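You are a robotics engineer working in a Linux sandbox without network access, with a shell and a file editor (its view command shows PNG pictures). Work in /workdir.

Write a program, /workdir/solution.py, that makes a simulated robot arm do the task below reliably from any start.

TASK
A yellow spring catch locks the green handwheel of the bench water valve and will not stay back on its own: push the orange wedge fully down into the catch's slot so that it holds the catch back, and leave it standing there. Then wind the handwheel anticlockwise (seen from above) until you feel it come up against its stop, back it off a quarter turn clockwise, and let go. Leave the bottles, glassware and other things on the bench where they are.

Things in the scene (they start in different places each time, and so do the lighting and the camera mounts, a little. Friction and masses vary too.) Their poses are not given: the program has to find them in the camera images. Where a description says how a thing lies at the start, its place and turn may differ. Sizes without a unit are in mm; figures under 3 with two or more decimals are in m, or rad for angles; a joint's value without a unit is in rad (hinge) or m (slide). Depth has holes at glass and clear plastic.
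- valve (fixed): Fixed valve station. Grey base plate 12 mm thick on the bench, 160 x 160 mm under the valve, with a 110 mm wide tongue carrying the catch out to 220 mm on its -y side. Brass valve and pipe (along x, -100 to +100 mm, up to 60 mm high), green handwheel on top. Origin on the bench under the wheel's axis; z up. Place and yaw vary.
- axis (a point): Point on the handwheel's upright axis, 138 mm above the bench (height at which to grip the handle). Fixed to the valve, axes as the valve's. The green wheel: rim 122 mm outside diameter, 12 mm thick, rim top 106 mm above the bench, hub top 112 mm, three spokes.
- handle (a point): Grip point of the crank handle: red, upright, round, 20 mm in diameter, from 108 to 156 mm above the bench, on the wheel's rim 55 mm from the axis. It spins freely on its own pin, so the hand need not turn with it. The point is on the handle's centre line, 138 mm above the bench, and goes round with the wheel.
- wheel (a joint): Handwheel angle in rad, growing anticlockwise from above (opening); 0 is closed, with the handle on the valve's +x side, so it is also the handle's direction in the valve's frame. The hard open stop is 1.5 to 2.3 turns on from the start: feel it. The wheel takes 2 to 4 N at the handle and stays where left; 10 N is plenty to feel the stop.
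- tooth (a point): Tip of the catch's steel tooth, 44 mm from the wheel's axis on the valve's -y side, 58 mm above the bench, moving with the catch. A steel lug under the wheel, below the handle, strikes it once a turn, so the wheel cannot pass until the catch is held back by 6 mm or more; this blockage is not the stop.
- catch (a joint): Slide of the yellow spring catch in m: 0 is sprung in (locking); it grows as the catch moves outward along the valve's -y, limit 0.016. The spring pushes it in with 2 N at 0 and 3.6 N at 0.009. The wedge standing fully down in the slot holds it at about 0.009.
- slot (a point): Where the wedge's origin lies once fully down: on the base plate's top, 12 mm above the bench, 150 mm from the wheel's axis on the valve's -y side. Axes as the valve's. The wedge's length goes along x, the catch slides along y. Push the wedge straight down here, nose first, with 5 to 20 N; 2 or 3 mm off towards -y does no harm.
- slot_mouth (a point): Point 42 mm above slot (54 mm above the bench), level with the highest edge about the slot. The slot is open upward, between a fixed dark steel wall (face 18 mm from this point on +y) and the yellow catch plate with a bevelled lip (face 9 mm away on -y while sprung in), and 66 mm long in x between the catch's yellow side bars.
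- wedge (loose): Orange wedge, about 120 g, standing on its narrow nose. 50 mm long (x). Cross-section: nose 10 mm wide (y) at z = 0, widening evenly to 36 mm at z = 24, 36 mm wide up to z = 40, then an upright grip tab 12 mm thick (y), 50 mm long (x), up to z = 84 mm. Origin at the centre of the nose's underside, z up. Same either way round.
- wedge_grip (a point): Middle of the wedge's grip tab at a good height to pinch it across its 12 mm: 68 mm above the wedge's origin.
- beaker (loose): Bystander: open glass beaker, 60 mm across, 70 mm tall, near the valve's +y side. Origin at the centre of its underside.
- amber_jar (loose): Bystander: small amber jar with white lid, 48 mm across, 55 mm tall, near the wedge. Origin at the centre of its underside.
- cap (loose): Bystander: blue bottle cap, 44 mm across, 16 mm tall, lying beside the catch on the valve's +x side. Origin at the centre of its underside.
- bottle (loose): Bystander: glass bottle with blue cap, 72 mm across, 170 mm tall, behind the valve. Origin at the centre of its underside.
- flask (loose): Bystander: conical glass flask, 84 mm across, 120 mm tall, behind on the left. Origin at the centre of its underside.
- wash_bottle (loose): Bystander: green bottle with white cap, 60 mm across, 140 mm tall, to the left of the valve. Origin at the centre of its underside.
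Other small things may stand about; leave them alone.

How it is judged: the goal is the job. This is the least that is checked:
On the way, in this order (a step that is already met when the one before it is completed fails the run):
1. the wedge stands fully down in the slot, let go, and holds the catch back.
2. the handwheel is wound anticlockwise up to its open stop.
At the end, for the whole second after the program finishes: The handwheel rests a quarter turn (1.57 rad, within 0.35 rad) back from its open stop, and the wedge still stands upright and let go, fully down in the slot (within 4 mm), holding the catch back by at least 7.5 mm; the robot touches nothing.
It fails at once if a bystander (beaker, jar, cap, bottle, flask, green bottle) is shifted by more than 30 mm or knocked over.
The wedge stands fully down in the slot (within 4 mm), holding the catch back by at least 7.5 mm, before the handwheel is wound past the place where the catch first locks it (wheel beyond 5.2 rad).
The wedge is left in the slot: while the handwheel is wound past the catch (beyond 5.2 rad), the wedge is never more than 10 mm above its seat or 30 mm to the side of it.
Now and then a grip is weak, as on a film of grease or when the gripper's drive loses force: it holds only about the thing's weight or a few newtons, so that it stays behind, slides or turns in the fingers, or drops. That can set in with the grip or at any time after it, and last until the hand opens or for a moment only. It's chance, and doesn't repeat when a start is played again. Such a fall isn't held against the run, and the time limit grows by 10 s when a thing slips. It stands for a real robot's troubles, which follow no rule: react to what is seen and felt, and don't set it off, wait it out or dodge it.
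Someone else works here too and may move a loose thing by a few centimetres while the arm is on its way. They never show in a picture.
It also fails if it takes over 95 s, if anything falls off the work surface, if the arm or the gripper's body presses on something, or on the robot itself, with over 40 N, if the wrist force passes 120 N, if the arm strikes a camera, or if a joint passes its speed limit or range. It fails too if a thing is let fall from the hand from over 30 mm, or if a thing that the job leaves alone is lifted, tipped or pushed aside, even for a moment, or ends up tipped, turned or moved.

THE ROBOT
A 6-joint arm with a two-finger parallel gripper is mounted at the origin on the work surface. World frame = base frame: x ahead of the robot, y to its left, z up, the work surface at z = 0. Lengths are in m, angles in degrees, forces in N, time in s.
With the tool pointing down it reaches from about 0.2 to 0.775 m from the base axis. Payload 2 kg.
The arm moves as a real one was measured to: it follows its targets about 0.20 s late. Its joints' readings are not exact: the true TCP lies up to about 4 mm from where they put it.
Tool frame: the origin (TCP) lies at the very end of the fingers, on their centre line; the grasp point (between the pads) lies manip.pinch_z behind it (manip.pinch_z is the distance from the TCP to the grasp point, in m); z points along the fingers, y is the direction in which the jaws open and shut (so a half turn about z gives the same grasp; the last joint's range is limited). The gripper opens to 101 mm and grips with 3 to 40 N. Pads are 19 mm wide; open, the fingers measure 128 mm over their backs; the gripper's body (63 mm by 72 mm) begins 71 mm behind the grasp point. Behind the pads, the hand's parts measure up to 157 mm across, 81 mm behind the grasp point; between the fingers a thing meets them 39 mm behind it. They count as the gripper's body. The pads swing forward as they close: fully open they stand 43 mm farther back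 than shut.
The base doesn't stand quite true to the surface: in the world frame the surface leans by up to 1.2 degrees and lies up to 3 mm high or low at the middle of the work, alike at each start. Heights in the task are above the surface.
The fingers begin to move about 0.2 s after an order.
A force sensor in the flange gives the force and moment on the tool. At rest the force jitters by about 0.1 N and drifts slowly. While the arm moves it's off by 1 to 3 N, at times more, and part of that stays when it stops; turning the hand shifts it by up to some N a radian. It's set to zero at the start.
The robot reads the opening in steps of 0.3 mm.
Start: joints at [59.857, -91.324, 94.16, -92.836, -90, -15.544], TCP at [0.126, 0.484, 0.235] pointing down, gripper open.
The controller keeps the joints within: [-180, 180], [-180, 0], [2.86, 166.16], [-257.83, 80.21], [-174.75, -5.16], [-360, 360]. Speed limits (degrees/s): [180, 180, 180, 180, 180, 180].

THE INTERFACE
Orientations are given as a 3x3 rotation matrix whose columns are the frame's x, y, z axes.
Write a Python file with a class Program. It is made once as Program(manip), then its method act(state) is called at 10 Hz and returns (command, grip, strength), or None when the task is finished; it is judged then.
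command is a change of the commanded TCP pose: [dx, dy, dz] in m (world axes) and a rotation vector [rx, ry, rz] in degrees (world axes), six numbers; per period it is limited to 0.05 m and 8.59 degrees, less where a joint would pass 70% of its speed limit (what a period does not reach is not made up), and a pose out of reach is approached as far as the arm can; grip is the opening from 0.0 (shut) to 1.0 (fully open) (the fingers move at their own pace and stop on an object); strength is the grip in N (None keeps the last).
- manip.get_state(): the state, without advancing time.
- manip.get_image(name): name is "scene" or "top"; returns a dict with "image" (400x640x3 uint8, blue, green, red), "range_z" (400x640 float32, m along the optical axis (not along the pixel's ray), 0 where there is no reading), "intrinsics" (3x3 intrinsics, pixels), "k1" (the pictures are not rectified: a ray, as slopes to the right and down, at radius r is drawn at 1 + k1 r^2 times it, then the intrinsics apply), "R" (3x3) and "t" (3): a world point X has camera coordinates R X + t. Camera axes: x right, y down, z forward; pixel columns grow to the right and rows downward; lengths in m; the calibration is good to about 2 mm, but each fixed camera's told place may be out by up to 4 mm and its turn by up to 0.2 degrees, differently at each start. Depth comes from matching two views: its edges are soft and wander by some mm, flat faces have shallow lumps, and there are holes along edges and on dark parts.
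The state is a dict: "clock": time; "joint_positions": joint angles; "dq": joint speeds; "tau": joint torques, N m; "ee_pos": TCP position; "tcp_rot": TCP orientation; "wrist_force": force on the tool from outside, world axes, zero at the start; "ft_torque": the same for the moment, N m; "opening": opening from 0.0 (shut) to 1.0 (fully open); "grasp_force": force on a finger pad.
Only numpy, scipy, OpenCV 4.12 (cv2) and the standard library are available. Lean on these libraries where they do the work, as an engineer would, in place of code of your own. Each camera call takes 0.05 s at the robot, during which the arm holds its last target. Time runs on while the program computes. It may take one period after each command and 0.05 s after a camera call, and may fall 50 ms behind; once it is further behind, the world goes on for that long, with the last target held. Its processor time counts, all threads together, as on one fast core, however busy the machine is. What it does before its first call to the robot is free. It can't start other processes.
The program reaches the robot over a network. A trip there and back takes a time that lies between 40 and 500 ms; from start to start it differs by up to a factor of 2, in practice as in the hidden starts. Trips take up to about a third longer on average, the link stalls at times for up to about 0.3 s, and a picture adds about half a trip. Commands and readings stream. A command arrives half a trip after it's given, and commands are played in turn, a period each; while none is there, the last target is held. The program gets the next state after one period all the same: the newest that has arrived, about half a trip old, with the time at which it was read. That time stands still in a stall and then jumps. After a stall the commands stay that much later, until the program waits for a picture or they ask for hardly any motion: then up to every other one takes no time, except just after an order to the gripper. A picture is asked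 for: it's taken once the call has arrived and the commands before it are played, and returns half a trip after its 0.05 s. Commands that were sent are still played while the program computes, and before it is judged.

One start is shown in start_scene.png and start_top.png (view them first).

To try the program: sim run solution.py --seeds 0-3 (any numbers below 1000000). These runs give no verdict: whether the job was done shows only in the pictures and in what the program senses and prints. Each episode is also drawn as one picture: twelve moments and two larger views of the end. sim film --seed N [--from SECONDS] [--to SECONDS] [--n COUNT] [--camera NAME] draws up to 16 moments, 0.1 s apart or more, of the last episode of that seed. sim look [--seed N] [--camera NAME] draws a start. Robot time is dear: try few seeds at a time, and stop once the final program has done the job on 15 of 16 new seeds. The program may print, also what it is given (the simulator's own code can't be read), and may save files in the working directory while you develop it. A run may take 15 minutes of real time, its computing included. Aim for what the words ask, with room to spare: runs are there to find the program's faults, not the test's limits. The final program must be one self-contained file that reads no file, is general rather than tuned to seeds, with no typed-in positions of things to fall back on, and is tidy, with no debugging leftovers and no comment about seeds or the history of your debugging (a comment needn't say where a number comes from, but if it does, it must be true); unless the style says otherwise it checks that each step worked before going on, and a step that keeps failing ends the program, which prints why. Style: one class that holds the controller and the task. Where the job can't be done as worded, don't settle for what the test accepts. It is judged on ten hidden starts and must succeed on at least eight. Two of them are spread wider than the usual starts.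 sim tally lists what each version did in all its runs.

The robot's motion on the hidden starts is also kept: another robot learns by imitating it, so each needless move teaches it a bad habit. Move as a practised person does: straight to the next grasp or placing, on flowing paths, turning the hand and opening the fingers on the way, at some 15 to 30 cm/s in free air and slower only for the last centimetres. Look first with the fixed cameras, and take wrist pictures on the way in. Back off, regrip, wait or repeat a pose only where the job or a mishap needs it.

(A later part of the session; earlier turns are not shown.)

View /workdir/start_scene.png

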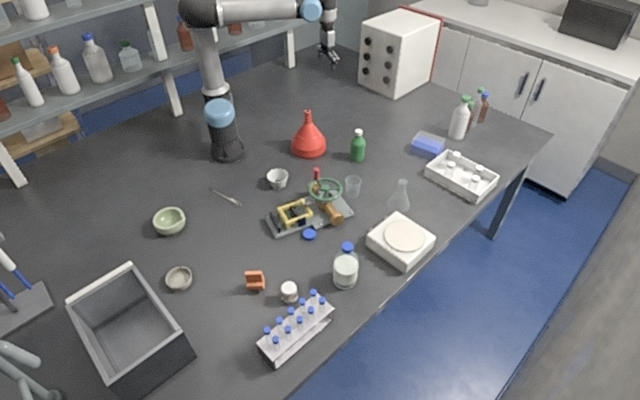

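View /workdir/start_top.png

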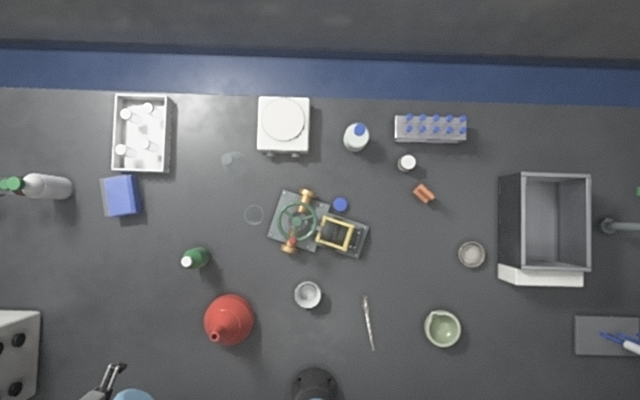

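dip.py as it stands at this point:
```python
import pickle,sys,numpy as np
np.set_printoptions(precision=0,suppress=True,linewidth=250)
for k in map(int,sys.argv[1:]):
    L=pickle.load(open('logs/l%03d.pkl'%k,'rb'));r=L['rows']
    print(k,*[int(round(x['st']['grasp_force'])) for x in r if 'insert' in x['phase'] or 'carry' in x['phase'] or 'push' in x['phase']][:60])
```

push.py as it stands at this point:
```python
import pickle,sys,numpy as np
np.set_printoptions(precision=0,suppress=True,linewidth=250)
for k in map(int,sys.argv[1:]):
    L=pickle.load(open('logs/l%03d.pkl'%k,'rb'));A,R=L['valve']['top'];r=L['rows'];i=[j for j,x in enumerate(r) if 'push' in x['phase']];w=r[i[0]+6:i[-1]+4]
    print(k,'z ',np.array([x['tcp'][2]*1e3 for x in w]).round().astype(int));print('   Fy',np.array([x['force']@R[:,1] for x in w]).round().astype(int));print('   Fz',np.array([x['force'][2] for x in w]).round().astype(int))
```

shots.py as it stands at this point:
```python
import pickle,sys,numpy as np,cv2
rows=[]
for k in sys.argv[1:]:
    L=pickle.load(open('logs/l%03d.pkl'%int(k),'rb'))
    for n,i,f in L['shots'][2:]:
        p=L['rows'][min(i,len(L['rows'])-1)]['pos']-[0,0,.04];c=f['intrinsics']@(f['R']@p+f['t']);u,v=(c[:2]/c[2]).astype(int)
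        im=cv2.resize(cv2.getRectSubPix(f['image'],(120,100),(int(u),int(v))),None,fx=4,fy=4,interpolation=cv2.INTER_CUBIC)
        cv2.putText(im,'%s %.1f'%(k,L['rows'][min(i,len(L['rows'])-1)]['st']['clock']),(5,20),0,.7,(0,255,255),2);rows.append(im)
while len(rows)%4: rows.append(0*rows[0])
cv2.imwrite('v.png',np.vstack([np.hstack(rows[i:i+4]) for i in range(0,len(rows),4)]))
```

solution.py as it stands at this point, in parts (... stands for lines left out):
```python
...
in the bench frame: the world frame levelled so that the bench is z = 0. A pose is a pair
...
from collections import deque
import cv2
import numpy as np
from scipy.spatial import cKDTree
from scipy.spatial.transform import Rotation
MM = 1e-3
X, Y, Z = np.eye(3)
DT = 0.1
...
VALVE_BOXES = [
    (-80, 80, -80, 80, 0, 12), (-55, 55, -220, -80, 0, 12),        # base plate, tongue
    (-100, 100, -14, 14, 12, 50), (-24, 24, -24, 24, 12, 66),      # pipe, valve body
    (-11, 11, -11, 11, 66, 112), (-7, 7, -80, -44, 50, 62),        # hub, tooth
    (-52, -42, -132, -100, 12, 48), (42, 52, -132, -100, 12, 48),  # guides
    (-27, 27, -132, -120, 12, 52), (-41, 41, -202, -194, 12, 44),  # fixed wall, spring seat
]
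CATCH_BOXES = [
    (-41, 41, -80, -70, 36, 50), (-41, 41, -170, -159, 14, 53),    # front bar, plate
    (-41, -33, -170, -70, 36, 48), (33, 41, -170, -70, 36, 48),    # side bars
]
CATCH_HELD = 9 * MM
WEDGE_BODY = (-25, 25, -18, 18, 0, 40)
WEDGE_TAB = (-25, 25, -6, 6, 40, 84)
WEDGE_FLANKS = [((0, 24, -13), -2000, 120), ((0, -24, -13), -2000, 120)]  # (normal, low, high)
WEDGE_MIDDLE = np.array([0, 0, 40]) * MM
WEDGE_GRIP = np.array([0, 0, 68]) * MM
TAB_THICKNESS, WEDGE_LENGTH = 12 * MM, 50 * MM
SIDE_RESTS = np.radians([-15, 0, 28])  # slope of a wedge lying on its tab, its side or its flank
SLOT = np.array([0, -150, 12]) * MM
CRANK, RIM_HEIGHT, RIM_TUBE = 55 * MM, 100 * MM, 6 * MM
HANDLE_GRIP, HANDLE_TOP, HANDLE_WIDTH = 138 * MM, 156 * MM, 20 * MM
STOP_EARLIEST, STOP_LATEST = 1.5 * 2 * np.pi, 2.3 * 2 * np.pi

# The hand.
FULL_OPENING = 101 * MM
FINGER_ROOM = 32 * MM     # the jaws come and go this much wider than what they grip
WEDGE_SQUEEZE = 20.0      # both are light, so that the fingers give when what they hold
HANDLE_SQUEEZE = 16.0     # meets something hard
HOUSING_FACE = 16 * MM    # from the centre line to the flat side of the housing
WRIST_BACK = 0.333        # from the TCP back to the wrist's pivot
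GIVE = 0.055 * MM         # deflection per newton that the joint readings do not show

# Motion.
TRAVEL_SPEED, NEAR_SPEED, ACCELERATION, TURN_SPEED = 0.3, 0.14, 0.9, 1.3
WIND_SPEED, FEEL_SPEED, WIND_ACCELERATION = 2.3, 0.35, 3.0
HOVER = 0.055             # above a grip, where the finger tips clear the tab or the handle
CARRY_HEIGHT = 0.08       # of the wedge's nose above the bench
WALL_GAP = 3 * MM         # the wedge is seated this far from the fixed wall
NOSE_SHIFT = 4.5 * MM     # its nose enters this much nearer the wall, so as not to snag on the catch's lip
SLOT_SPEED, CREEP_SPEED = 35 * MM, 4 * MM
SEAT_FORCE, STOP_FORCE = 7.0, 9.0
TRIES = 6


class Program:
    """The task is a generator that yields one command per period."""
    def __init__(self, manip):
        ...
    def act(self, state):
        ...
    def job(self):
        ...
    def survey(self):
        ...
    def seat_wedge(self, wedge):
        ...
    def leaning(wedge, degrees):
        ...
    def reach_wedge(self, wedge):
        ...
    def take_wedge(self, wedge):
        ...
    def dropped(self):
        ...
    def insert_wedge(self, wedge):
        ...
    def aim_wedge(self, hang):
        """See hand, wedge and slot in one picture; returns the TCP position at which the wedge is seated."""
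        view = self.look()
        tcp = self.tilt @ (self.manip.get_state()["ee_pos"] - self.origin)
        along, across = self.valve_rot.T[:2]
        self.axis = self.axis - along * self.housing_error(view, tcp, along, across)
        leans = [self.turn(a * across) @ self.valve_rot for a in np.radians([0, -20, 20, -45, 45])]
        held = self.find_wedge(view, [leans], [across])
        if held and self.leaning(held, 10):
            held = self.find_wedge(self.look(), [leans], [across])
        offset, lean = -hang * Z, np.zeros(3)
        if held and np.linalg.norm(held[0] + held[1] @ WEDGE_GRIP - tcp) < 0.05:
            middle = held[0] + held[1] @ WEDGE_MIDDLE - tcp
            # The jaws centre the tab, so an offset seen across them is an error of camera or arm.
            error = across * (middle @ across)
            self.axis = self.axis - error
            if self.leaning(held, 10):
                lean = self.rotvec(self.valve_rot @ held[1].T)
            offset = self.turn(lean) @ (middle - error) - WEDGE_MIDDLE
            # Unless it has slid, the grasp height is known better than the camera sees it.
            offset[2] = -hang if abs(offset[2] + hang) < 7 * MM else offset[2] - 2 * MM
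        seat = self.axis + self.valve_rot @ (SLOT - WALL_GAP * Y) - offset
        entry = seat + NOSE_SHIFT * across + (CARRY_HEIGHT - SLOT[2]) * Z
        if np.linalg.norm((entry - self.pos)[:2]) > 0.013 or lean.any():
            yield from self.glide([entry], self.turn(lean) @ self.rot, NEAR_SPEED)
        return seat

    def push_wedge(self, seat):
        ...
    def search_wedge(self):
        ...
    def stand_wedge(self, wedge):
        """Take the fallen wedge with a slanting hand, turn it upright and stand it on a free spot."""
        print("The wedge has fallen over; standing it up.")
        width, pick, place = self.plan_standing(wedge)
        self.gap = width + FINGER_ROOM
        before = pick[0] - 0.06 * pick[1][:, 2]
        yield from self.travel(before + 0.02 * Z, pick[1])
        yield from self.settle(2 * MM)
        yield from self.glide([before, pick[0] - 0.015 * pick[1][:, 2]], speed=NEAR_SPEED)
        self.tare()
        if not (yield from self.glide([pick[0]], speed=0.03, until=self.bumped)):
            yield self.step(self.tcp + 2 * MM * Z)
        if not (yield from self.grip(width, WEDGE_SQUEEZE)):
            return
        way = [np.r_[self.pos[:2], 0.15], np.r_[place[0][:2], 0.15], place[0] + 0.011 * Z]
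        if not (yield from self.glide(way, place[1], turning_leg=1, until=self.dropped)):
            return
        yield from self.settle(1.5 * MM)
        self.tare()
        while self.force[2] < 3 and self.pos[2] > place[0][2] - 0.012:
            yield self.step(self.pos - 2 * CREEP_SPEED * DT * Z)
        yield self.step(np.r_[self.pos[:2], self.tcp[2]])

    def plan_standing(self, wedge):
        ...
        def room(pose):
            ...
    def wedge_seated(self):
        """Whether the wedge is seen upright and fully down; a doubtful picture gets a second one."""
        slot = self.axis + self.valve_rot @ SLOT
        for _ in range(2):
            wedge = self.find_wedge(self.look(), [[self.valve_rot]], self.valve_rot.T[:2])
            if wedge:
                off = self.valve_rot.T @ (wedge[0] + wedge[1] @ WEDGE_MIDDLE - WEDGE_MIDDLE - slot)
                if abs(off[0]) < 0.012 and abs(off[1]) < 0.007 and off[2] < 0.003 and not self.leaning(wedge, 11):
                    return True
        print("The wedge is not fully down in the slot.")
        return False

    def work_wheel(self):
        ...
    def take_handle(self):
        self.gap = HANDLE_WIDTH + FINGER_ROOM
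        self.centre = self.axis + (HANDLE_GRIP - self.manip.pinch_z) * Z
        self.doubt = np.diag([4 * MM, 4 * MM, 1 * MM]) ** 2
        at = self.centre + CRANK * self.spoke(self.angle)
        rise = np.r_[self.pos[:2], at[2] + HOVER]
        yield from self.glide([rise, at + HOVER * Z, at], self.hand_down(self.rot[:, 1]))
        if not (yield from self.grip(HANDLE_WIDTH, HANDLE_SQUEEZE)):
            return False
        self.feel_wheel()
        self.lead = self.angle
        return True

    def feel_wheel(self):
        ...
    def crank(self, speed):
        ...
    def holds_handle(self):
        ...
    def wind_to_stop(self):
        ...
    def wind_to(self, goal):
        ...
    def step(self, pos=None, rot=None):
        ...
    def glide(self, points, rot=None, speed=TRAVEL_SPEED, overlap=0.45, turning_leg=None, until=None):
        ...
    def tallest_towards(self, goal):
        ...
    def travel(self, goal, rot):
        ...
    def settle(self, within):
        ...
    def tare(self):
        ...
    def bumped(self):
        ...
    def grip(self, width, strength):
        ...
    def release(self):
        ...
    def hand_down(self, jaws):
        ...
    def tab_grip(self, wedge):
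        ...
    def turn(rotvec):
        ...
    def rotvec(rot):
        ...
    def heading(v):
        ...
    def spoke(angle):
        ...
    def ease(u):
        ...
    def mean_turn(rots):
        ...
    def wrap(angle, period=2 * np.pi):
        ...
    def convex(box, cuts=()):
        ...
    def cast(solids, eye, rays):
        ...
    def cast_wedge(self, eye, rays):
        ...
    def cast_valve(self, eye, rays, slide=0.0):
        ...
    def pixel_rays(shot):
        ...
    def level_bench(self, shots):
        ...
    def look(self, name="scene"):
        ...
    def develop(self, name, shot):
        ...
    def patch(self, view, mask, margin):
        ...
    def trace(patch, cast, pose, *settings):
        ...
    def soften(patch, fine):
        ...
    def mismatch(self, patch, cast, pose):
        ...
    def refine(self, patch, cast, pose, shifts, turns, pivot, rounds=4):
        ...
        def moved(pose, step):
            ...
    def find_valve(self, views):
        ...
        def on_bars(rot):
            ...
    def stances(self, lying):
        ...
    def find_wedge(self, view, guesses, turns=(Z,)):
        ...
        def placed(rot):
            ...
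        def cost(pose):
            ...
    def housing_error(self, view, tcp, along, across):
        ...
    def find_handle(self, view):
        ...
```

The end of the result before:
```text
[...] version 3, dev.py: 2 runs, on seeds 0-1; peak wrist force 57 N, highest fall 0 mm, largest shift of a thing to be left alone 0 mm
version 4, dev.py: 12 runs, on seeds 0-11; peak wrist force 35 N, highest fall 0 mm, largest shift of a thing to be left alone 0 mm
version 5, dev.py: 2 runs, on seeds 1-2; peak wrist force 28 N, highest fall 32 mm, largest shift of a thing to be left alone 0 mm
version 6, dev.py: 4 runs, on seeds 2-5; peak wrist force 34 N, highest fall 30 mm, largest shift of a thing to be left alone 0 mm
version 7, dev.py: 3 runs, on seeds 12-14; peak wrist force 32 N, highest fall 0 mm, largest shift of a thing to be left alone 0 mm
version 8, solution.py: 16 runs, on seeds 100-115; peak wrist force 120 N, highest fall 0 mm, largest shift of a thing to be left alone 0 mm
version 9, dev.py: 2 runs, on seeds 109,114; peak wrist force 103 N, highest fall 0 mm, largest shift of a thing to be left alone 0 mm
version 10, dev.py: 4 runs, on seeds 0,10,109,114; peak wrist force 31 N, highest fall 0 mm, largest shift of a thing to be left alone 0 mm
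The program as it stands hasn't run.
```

```bash
cd /workdir; python3 - <<'E'
p=open('sol_dbg.py').read()
def sub(a,b):
    global p
    assert p.count(a)==1,(p.count(a),a); p=p.replace(a,b)
sub('''WEDGE_SQUEEZE = 20.0      # both are light, so that the fingers give when what they hold
HANDLE_SQUEEZE = 16.0     # meets something hard''','''WEDGE_SQUEEZE = 30.0
LIGHT_SQUEEZE = 16.0      # lets the fingers give when what they hold meets something hard''')
sub('HANDLE_WIDTH, HANDLE_SQUEEZE','HANDLE_WIDTH, LIGHT_SQUEEZE');sub('width, WEDGE_SQUEEZE','width, LIGHT_SQUEEZE')
sub('''offset[2] = -hang if abs(offset[2] + hang) < 7 * MM else offset[2] - 2 * MM''','''offset[2] = -hang if -3 * MM < offset[2] + hang < 7 * MM else offset[2] - 2 * MM''')
open('sol_dbg.py','w').write(p)
E
grep -v '#DBG' sol_dbg.py > solution.py; cat sol_dbg.py harness.py > dev.py; sim run dev.py --seeds 109,114,10,111 | grep -E "seed.*(ran|stop)|peaks|held|push|The|Done|Giv"; python3 dip.py 29 30 31 32; python3 push.py 29 30 31 32
```

```text
seed 109: ran (36.82 s, 0.23 s of it while the program computed)
  peaks (forces smoothed over 0.04 s; joint_speed as a share of its limit): {'wrist_N': 32.51, 'joint_speed': 0.31}
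    held [ -1.966    0.1286 -10.6414] 5.163448725311929
    push [0.1187 0.5665 0.0679] [-3.2536  4.4676 11.0641]
    Done: the wedge holds the catch and the wheel is a quarter turn off its stop.
seed 114: ran (34.29 s, 0.25 s of it while the program computed)
  peaks (forces smoothed over 0.04 s; joint_speed as a share of its limit): {'wrist_N': 30.55, 'joint_speed': 0.57}
    held [  4.9576   2.5825 -13.2415] -4.877148753089563
    push [-0.1036  0.5988  0.3441] [-3.386   4.9124  9.9982]
    Done: the wedge holds the catch and the wheel is a quarter turn off its stop.
seed 10: ran (36.71 s, 0.28 s of it while the program computed)
  peaks (forces smoothed over 0.04 s; joint_speed as a share of its limit): {'wrist_N': 31.06, 'joint_speed': 0.47}
    held [-8.6494  5.77   -7.6297] -1.6169297055420306
    push [ 0.1323  0.6158 -0.3383] [-1.0072  5.0191  7.0562]
    Done: the wedge holds the catch and the wheel is a quarter turn off its stop.
seed 111: ran (35.89 s, 0.17 s of it while the program computed)
  peaks (forces smoothed over 0.04 s; joint_speed as a share of its limit): {'wrist_N': 31.6, 'joint_speed': 0.34}
    held [ -0.726   -0.6027 -12.3745] 0.062390321618820375
    push [0.0292 0.5722 0.3037] [-3.3901  4.6548  9.9895]
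    Done: the wedge holds the catch and the wheel is a quarter turn off its stop.
29 27 27 27 27 27 27 27 27 27 27 27 27 27 27 27 27 27 27 27 27 27 27 27 27 27 27 27 27 27 27 27 27 27 27 27 27 27 27 27 27 27 27 27 27 27 27 27 27 27 27 27 27 28 29
30 26 26 26 26 26 26 26 26 26 26 26 26 26 26 26 26 26 26 26 26 26 26 26 26 26 26 26 26 26 26 26 26 26 26 26 26 26 26 26 26 26 26 26 26 26 27 27
31 27 27 27 27 27 27 27 27 27 27 27 27 27 27 27 27 27 27 27 27 27 27 27 27 27 27 27 27 27 27 27 27 27 27 27 27 27 27 27 27 27 27 27 27 27 27 27 27 27 27 27 27 27 28
32 26 26 26 26 26 26 26 26 26 26 26 26 26 26 26 26 26 26 26 26 26 26 26 26 26 26 26 26 26 26 26 26 26 26 26 26 26 26 26 26 26 26 26 26 26 26 26 26 26 26 26 26 26 26 26 26 26 26 28
29 z  [118 109 106 103 102 102  93  92  90  86  84  79  76  74  71  69  68  67  67  66  66  66  65  65  65  65  65]
   Fy [0 0 0 0 0 0 2 2 2 3 3 4 2 4 4 4 4 4 3 4 4 4 4 4 5 5 5]
   Fz [ 0  0  0  1  1  1  3  3  3  3  4  4  3  1  2  1  2  2  2  2  2  2  6 11 16 22 22]
30 z  [114 110 106 103  99  96  92  88  85  81  78  75  72  70  69  68  67  67  66  66  65  65  65  65  65]
   Fy [0 1 0 0 0 0 0 3 3 3 3 3 4 4 4 4 4 4 4 4 4 5 5 6 5]
   Fz [ 0  1  1  1  1  2  2  4  4  4  4  1  2  2  2  2  2  2  2  2  6 10 14 18 14]
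31 z  [114 108 105 101  97  94  90  87  84  84  84  75  73  72  71  70  69  68  67  67  66  66  65  65  65  65  65  65]
   Fy [ 0 -1  0  0  0  2  3  3  4  4  4  4  5  4  4  4  4  5  5  4  4  4  4  4  5  5  6  6]
   Fz [ 0  0  0  1  1  3  3  3  4  4  4  1  2  2  2  2  2  2  2  2  2  2  2  2  7 13 18 19]
32 z  [113 108 104 100  97  94  90  86  83  80  76  73  71  69  68  67  67  66  66  65  65  65  65  65]
   Fy [0 0 0 0 0 3 2 3 3 3 2 3 4 4 5 4 4 4 4 4 5 6 5 5]
   Fz [-1 -1  0  0  0  2  2  3  4  4  1  2  1  1  1  1  1  1  1  1 10 17 18 12]
```

```bash
cd /workdir; sed -i 's/CREEP_SPEED = 35 \* MM, 4 \* MM/CREEP_SPEED = 35 * MM, 3.3 * MM/' sol_dbg.py; grep -v '#DBG' sol_dbg.py > solution.py; awk 'length>118' solution.py; sim run solution.py --seeds 200-207 | grep -v drawn
```

```text
seed 200: ran (30.79 s, 0.14 s of it while the program computed)
  peaks (forces smoothed over 0.04 s; joint_speed as a share of its limit): {'wrist_N': 26.61, 'joint_speed': 0.3}
  printed:
    Done: the wedge holds the catch and the wheel is a quarter turn off its stop.
seed 201: ran (28.41 s, 0.13 s of it while the program computed)
  peaks (forces smoothed over 0.04 s; joint_speed as a share of its limit): {'wrist_N': 28.98, 'joint_speed': 0.37}
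  printed:
    Done: the wedge holds the catch and the wheel is a quarter turn off its stop.
seed 202: ran (36.34 s, 0.19 s of it while the program computed)
  peaks (forces smoothed over 0.04 s; joint_speed as a share of its limit): {'wrist_N': 31.98, 'joint_speed': 0.31}
  printed:
    Done: the wedge holds the catch and the wheel is a quarter turn off its stop.
seed 203: ran (36.95 s, 0.17 s of it while the program computed)
  peaks (forces smoothed over 0.04 s; joint_speed as a share of its limit): {'wrist_N': 30.53, 'joint_speed': 0.46}
  printed:
    Done: the wedge holds the catch and the wheel is a quarter turn off its stop.
seed 204: ran (34.93 s, 0.15 s of it while the program computed)
  peaks (forces smoothed over 0.04 s; joint_speed as a share of its limit): {'wrist_N': 26.33, 'joint_speed': 0.4}
  printed:
    Done: the wedge holds the catch and the wheel is a quarter turn off its stop.
seed 205: ran (34.03 s, 0.2 s of it while the program computed)
  peaks (forces smoothed over 0.04 s; joint_speed as a share of its limit): {'wrist_N': 26.27, 'joint_speed': 0.44}
  printed:
    The wedge is not fully down in the slot.
seed 206: ran (28.86 s, 0.23 s of it while the program computed)
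  peaks (forces smoothed over 0.04 s; joint_speed as a share of its limit): {'wrist_N': 30.8, 'joint_speed': 0.32}
  printed:
    Done: the wedge holds the catch and the wheel is a quarter turn off its stop.
seed 207: ran (28.28 s, 0.18 s of it while the program computed)
  peaks (forces smoothed over 0.04 s; joint_speed as a share of its limit): {'wrist_N': 28.36, 'joint_speed': 0.52}
  printed:
    Done: the wedge holds the catch and the wheel is a quarter turn off its stop.
8 run
```

```bash
cd /workdir; python3 - <<'E'
import cv2,glob,numpy as np
T=[]
for s in(205,204):
    im=cv2.imread(glob.glob('pics/film_*_%d.png'%s)[0])
    T.append(np.hstack([cv2.resize(im[835:985,220:420],None,fx=4.5,fy=4.5,interpolation=cv2.INTER_CUBIC),cv2.resize(im[815:965,800:1000],None,fx=4.5,fy=4.5,interpolation=cv2.INTER_CUBIC)]))
cv2.imwrite('v2.png',np.vstack(T))
E
cat sol_dbg.py harness.py > dev.py; sim run dev.py --seeds 205 | grep -v drawn; python3 push.py 33; python3 shots.py 33
```

View /workdir/v2.png

View /workdir/v.png

```text
seed 205: ran (33.9 s, 0.15 s of it while the program computed)
  peaks (forces smoothed over 0.04 s; joint_speed as a share of its limit): {'wrist_N': 25.76, 'joint_speed': 0.44}
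  printed:
    /workdir/logs/l033.pkl
    face 191 0.015675329
    held [  1.0676   2.6636 -11.1869] 0.8969032386194391
    push [0.105  0.4001 0.287 ] [-2.857   2.5138  8.3749]
    seated [ 1.0819 -0.9046  1.5925] [ 1.3649 -2.9264 57.2047]
    stop 1.924552787652963 24.471495335258204 [ -1.8029  -2.5181 123.897 ]
    final 1.5590194465333234 -0.1172527329295984
    seated [-0.4659 -2.3951  2.6804] [ 1.7161 -2.5617 57.2128]
    Done: the wedge holds the catch and the wheel is a quarter turn off its stop.
1 run
33 z  [113 108 104 101  97  93  90  86  83  79  76  73  71  69  68  67  67  67  66  66  66  65  65  65  65  65]
   Fy [ 0  0  0  0 -1  0  3  3  3  3  1  2  2  2  2  2  2  2  2  2  2  2  2  3  3  3]
   Fz [ 0  0  0  0  0  1  2  2  3  3  1  1  1  1  1  1  1  1  1  1  1  4  8 12 11  7]
```

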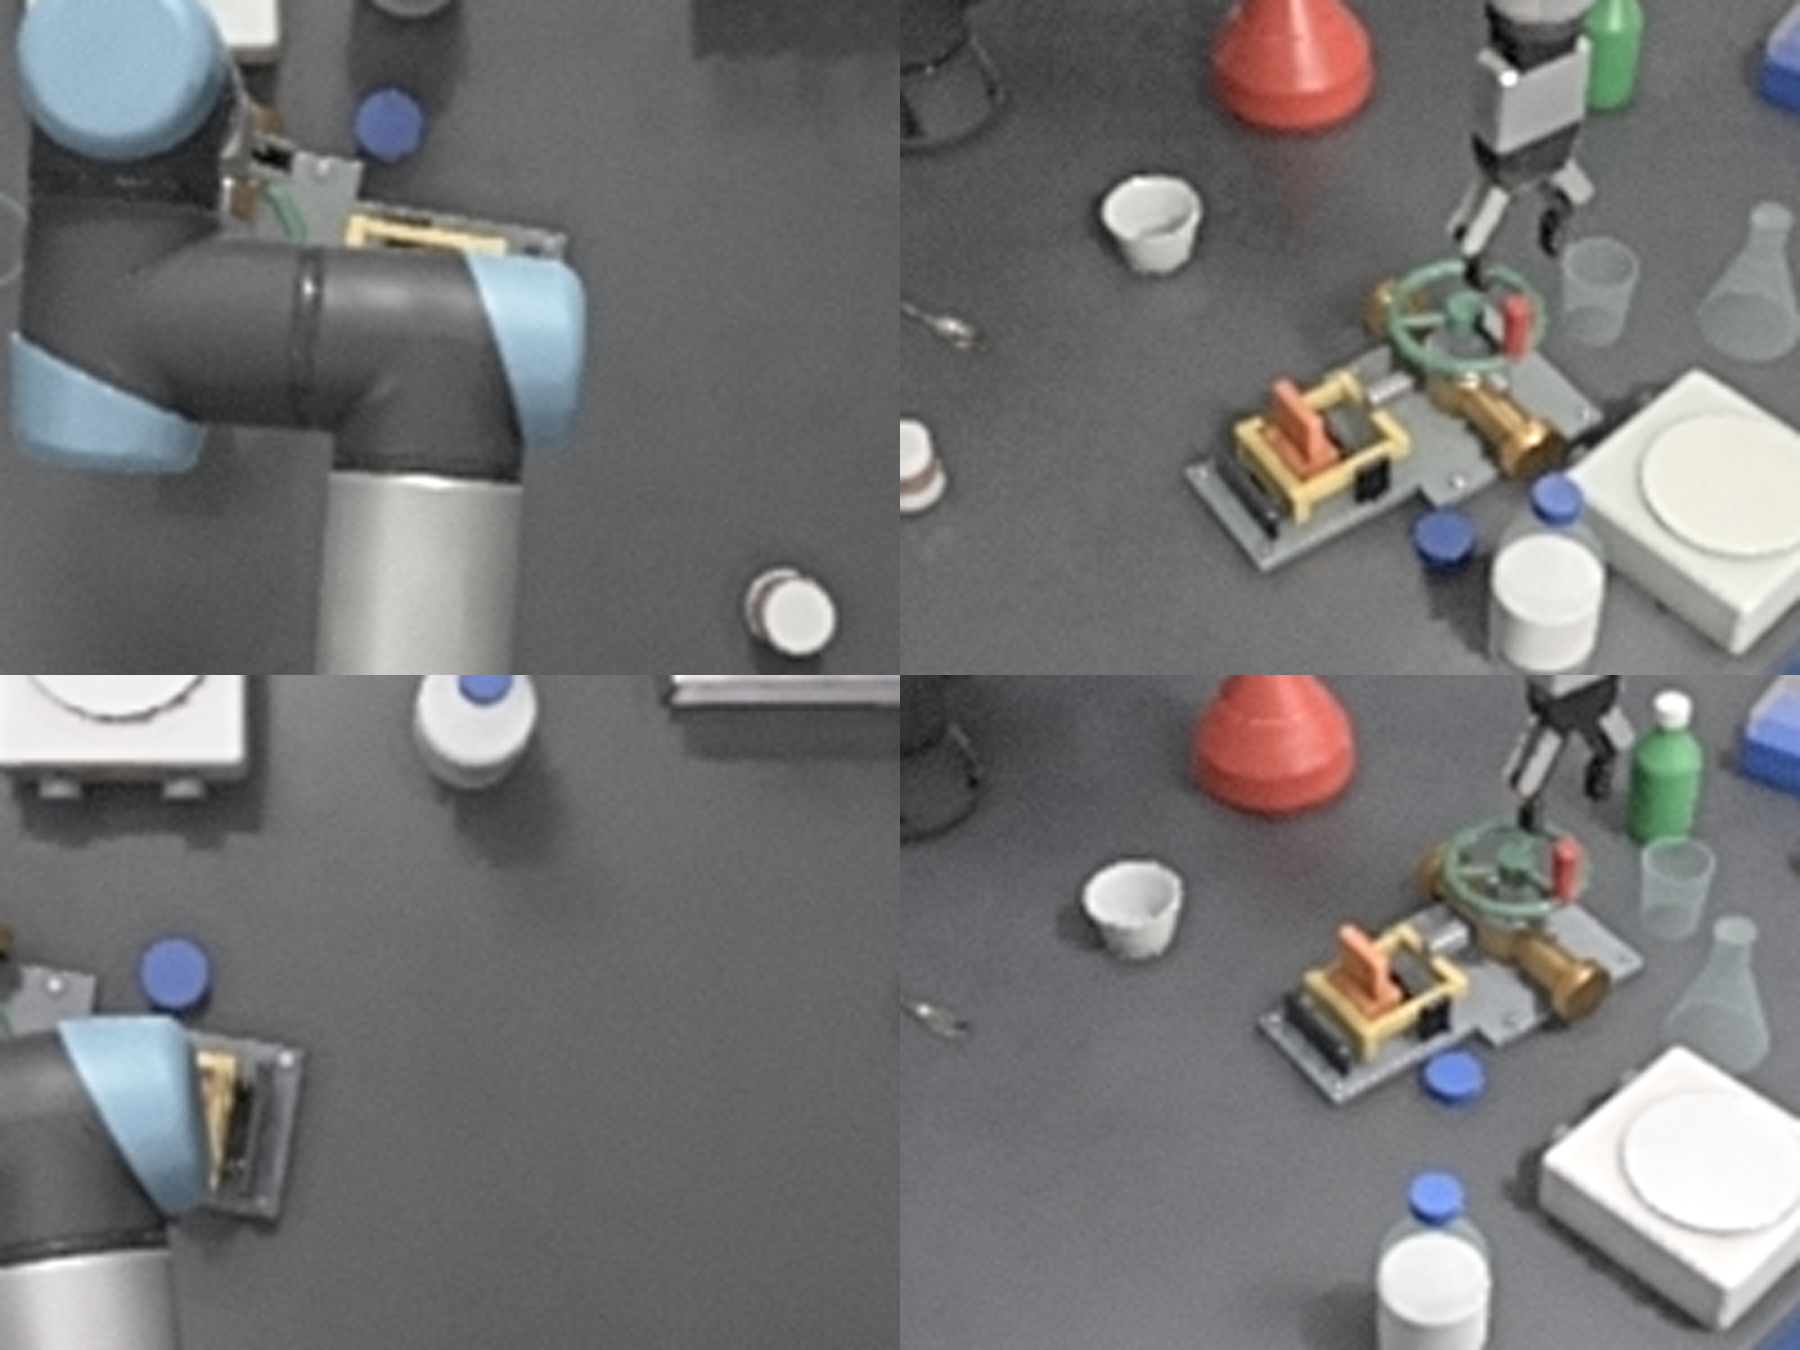

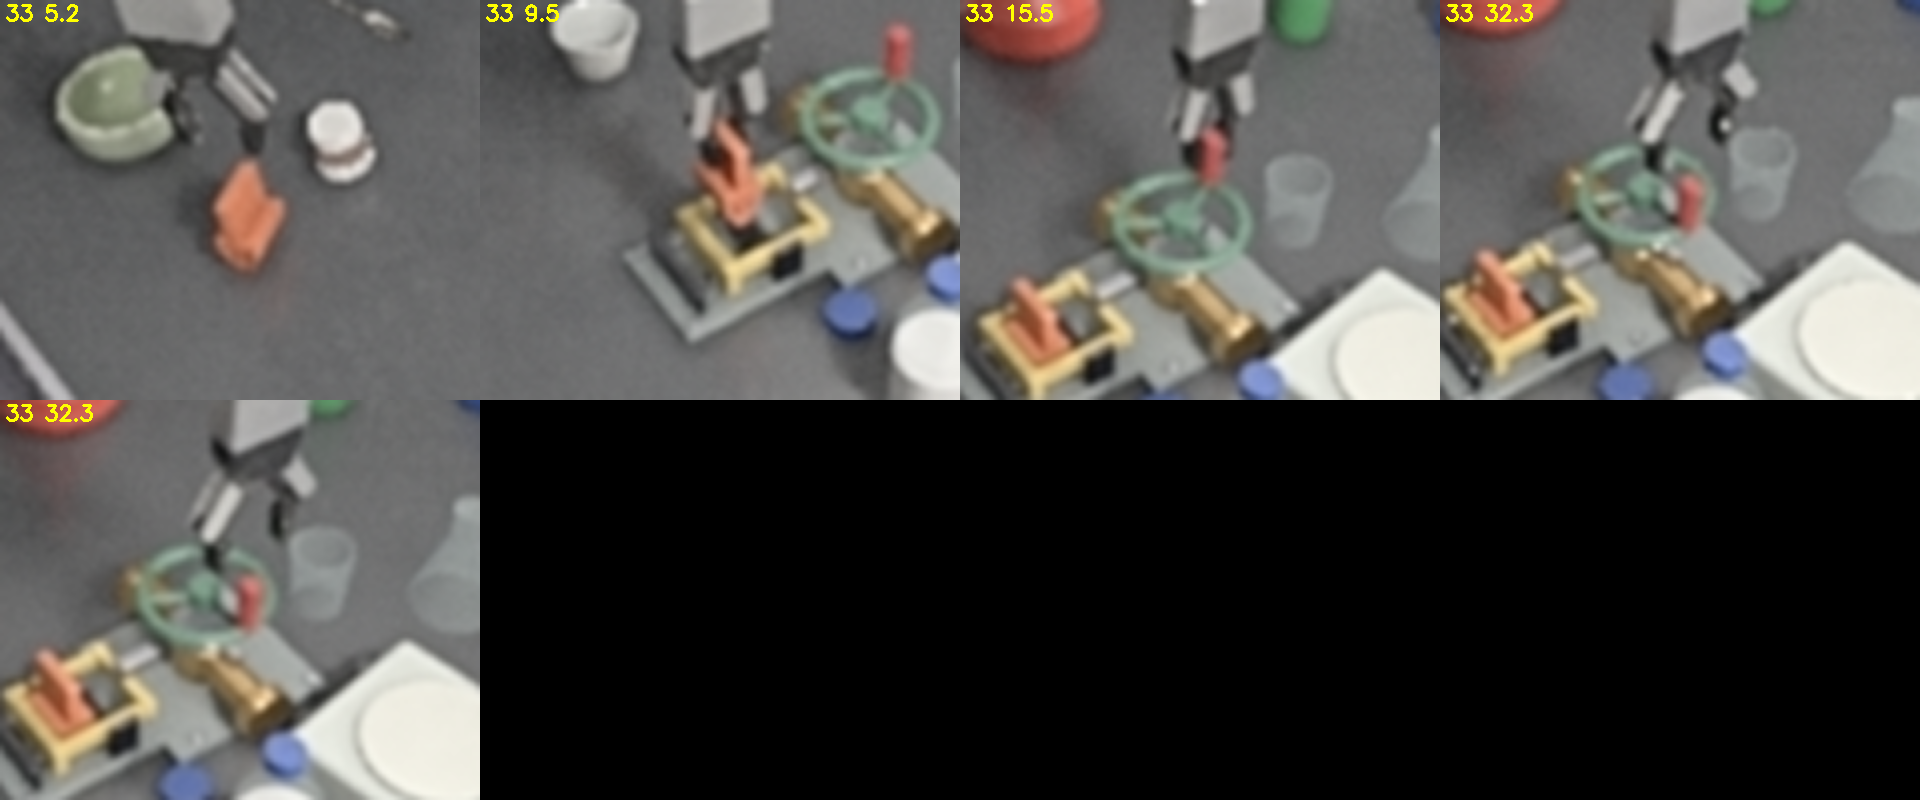

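```bash
cd /workdir; sed -i 's/off\[2\] < 0.003/off[2] < 0.005/' sol_dbg.py; grep -v '#DBG' sol_dbg.py > solution.py; sim run solution.py --seeds 300-307 | grep -v -E "drawn|printed:"
```

```text
seed 300: ran (34.84 s, 0.33 s of it while the program computed)
  peaks (forces smoothed over 0.04 s; joint_speed as a share of its limit): {'wrist_N': 31.12, 'joint_speed': 0.46}
    Done: the wedge holds the catch and the wheel is a quarter turn off its stop.
seed 301: ran (38.68 s, 0.23 s of it while the program computed)
  peaks (forces smoothed over 0.04 s; joint_speed as a share of its limit): {'wrist_N': 27.52, 'joint_speed': 0.46}
    Done: the wedge holds the catch and the wheel is a quarter turn off its stop.
seed 302: ran (30.94 s, 0.17 s of it while the program computed)
  peaks (forces smoothed over 0.04 s; joint_speed as a share of its limit): {'wrist_N': 25.99, 'joint_speed': 0.47}
    Done: the wedge holds the catch and the wheel is a quarter turn off its stop.
seed 303: ran (37.04 s, 0.25 s of it while the program computed)
  peaks (forces smoothed over 0.04 s; joint_speed as a share of its limit): {'wrist_N': 30.65, 'joint_speed': 0.42}
    Done: the wedge holds the catch and the wheel is a quarter turn off its stop.
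seed 304: ran (38.79 s, 0.13 s of it while the program computed)
  peaks (forces smoothed over 0.04 s; joint_speed as a share of its limit): {'wrist_N': 29.72, 'joint_speed': 0.35}
    Done: the wedge holds the catch and the wheel is a quarter turn off its stop.
seed 305: ran (34.35 s, 0.14 s of it while the program computed)
  peaks (forces smoothed over 0.04 s; joint_speed as a share of its limit): {'wrist_N': 26.52, 'joint_speed': 0.31}
    Done: the wedge holds the catch and the wheel is a quarter turn off its stop.
seed 306: ran (30.06 s, 0.29 s of it while the program computed)
  peaks (forces smoothed over 0.04 s; joint_speed as a share of its limit): {'wrist_N': 28.31, 'joint_speed': 0.38}
    Done: the wedge holds the catch and the wheel is a quarter turn off its stop.
seed 307: ran (27.92 s, 0.65 s of it while the program computed)
  peaks (forces smoothed over 0.04 s; joint_speed as a share of its limit): {'wrist_N': 26.57, 'joint_speed': 0.3}
    Done: the wedge holds the catch and the wheel is a quarter turn off its stop.
8 run
```

```bash
cd /workdir; sim run solution.py --seeds 308-315 | grep -v -E "drawn|printed:"; sim tally | tail -4; grep -n -i "dbg\|seed\|open(" solution.py; python3 - <<'E'
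import cv2,glob,numpy as np
T=[]
for s in range(300,316):
    im=cv2.imread(glob.glob('pics/film_*_%d.png'%s)[0]);a=cv2.resize(im[805:1005,760:1010],None,fx=2,fy=2,interpolation=cv2.INTER_CUBIC);cv2.putText(a,str(s),(5,25),0,.8,(0,255,255),2);T.append(a)
cv2.imwrite('v.png',np.vstack([np.hstack(T[i:i+4]) for i in(0,4,8,12)]))
E
```

View /workdir/v.png

```text
seed 308: ran (32.39 s, 0.19 s of it while the program computed)
  peaks (forces smoothed over 0.04 s; joint_speed as a share of its limit): {'wrist_N': 24.93, 'joint_speed': 0.56}
    Done: the wedge holds the catch and the wheel is a quarter turn off its stop.
seed 309: ran (29.12 s, 0.23 s of it while the program computed)
  peaks (forces smoothed over 0.04 s; joint_speed as a share of its limit): {'wrist_N': 29.62, 'joint_speed': 0.38}
    Done: the wedge holds the catch and the wheel is a quarter turn off its stop.
seed 310: ran (32.66 s, 0.28 s of it while the program computed)
  peaks (forces smoothed over 0.04 s; joint_speed as a share of its limit): {'wrist_N': 29.67, 'joint_speed': 0.32}
    Done: the wedge holds the catch and the wheel is a quarter turn off its stop.
seed 311: ran (37.08 s, 0.2 s of it while the program computed)
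  peaks (forces smoothed over 0.04 s; joint_speed as a share of its limit): {'wrist_N': 29.7, 'joint_speed': 0.41}
    Done: the wedge holds the catch and the wheel is a quarter turn off its stop.
seed 312: ran (37.33 s, 0.25 s of it while the program computed)
  peaks (forces smoothed over 0.04 s; joint_speed as a share of its limit): {'wrist_N': 32.88, 'joint_speed': 0.35}
    Done: the wedge holds the catch and the wheel is a quarter turn off its stop.
seed 313: ran (49.83 s, 0.17 s of it while the program computed)
  peaks (forces smoothed over 0.04 s; joint_speed as a share of its limit): {'wrist_N': 18.24, 'joint_speed': 0.3}
    The wedge is not fully down in the slot.
    The handle has slipped; taking it again.
    Done: the wedge holds the catch and the wheel is a quarter turn off its stop.
seed 314: ran (31.64 s, 0.23 s of it while the program computed)
  peaks (forces smoothed over 0.04 s; joint_speed as a share of its limit): {'wrist_N': 28.26, 'joint_speed': 0.46}
    Done: the wedge holds the catch and the wheel is a quarter turn off its stop.
seed 315: ran (28.44 s, 0.35 s of it while the program computed)
  peaks (forces smoothed over 0.04 s; joint_speed as a share of its limit): {'wrist_N': 31.3, 'joint_speed': 0.26}
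    Done: the wedge holds the catch and the wheel is a quarter turn off its stop.
8 run
version 11, dev.py: 4 runs, on seeds 10,109,111,114; peak wrist force 32 N, highest fall 0 mm, largest shift of a thing to be left alone 0 mm
version 12, solution.py: 8 runs, on seeds 200-207; peak wrist force 32 N, highest fall 0 mm, largest shift of a thing to be left alone 0 mm
version 13, dev.py: 1 runs, on seeds 205; peak wrist force 26 N, highest fall 0 mm, largest shift of a thing to be left alone 0 mm
version 14, solution.py as it stands: 16 runs, on seeds 300-315; peak wrist force 33 N, highest fall 0 mm, largest shift of a thing to be left alone 0 mm
```

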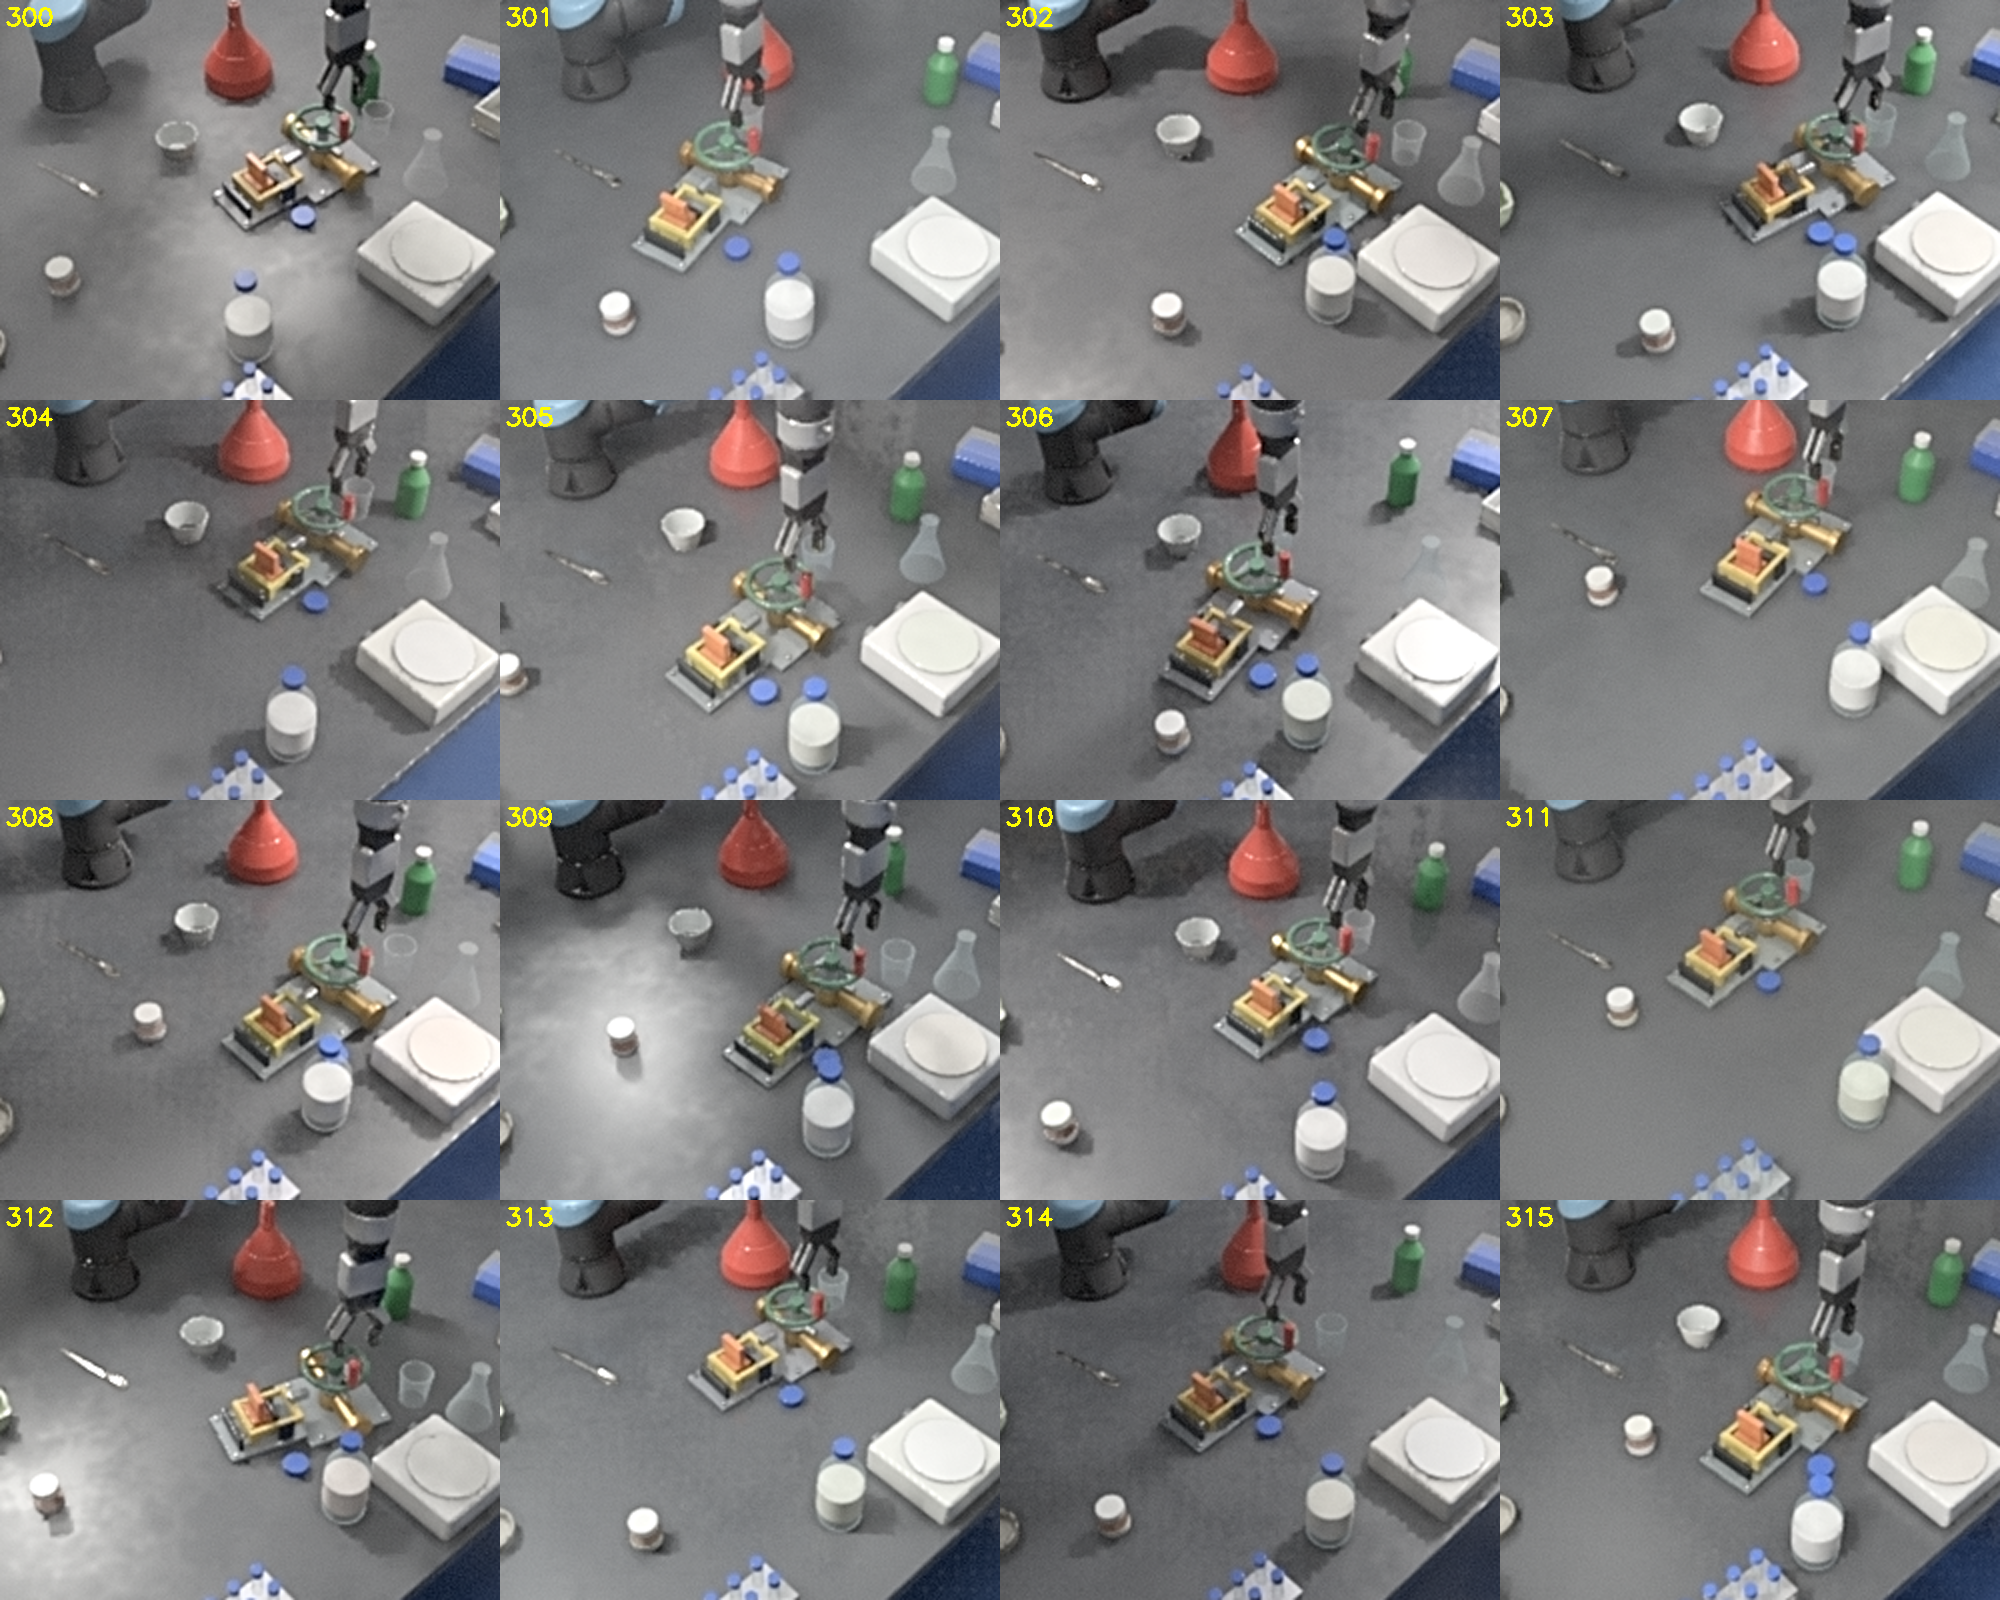

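```bash
cd /workdir; f=$(sim film --seed 313 --from 9 --to 24 --n 16 | sed 's/.*: //'); g=$(sim film --seed 313 --from 33 --to 48 --n 16 | sed 's/.*: //'); python3 - $f $g <<'E'
import cv2,sys,numpy as np
T=[]
for f in sys.argv[1:]:
    im=cv2.imread(f)
    for i in range(4):
        for j in range(4):
            t=im[i*225:(i+1)*225,j*300:(j+1)*300];a=cv2.resize(t[60:125,110:175],(250,250),interpolation=cv2.INTER_CUBIC);a[:14,:80]=t[:14,:80];T.append(a)
cv2.imwrite('v.png',np.vstack([np.hstack(T[i:i+8]) for i in range(0,32,8)]))
E
```

View /workdir/v.png

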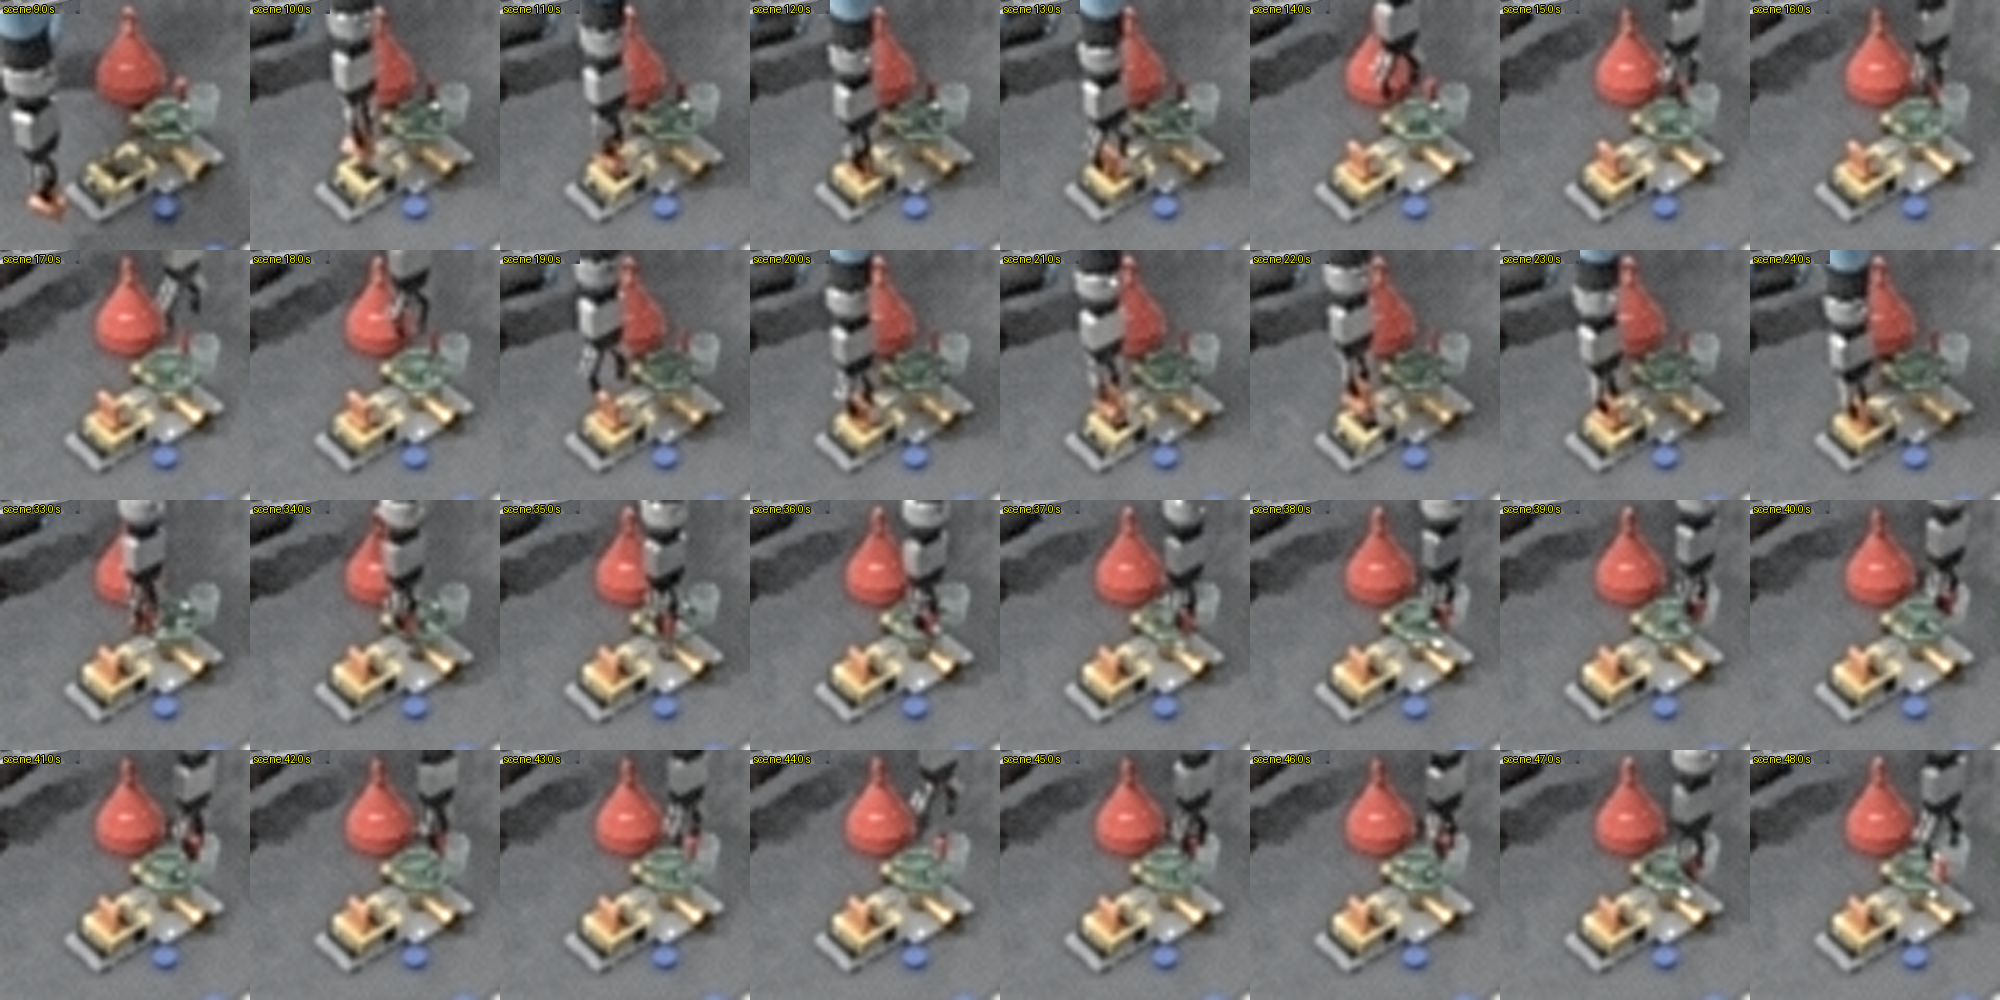

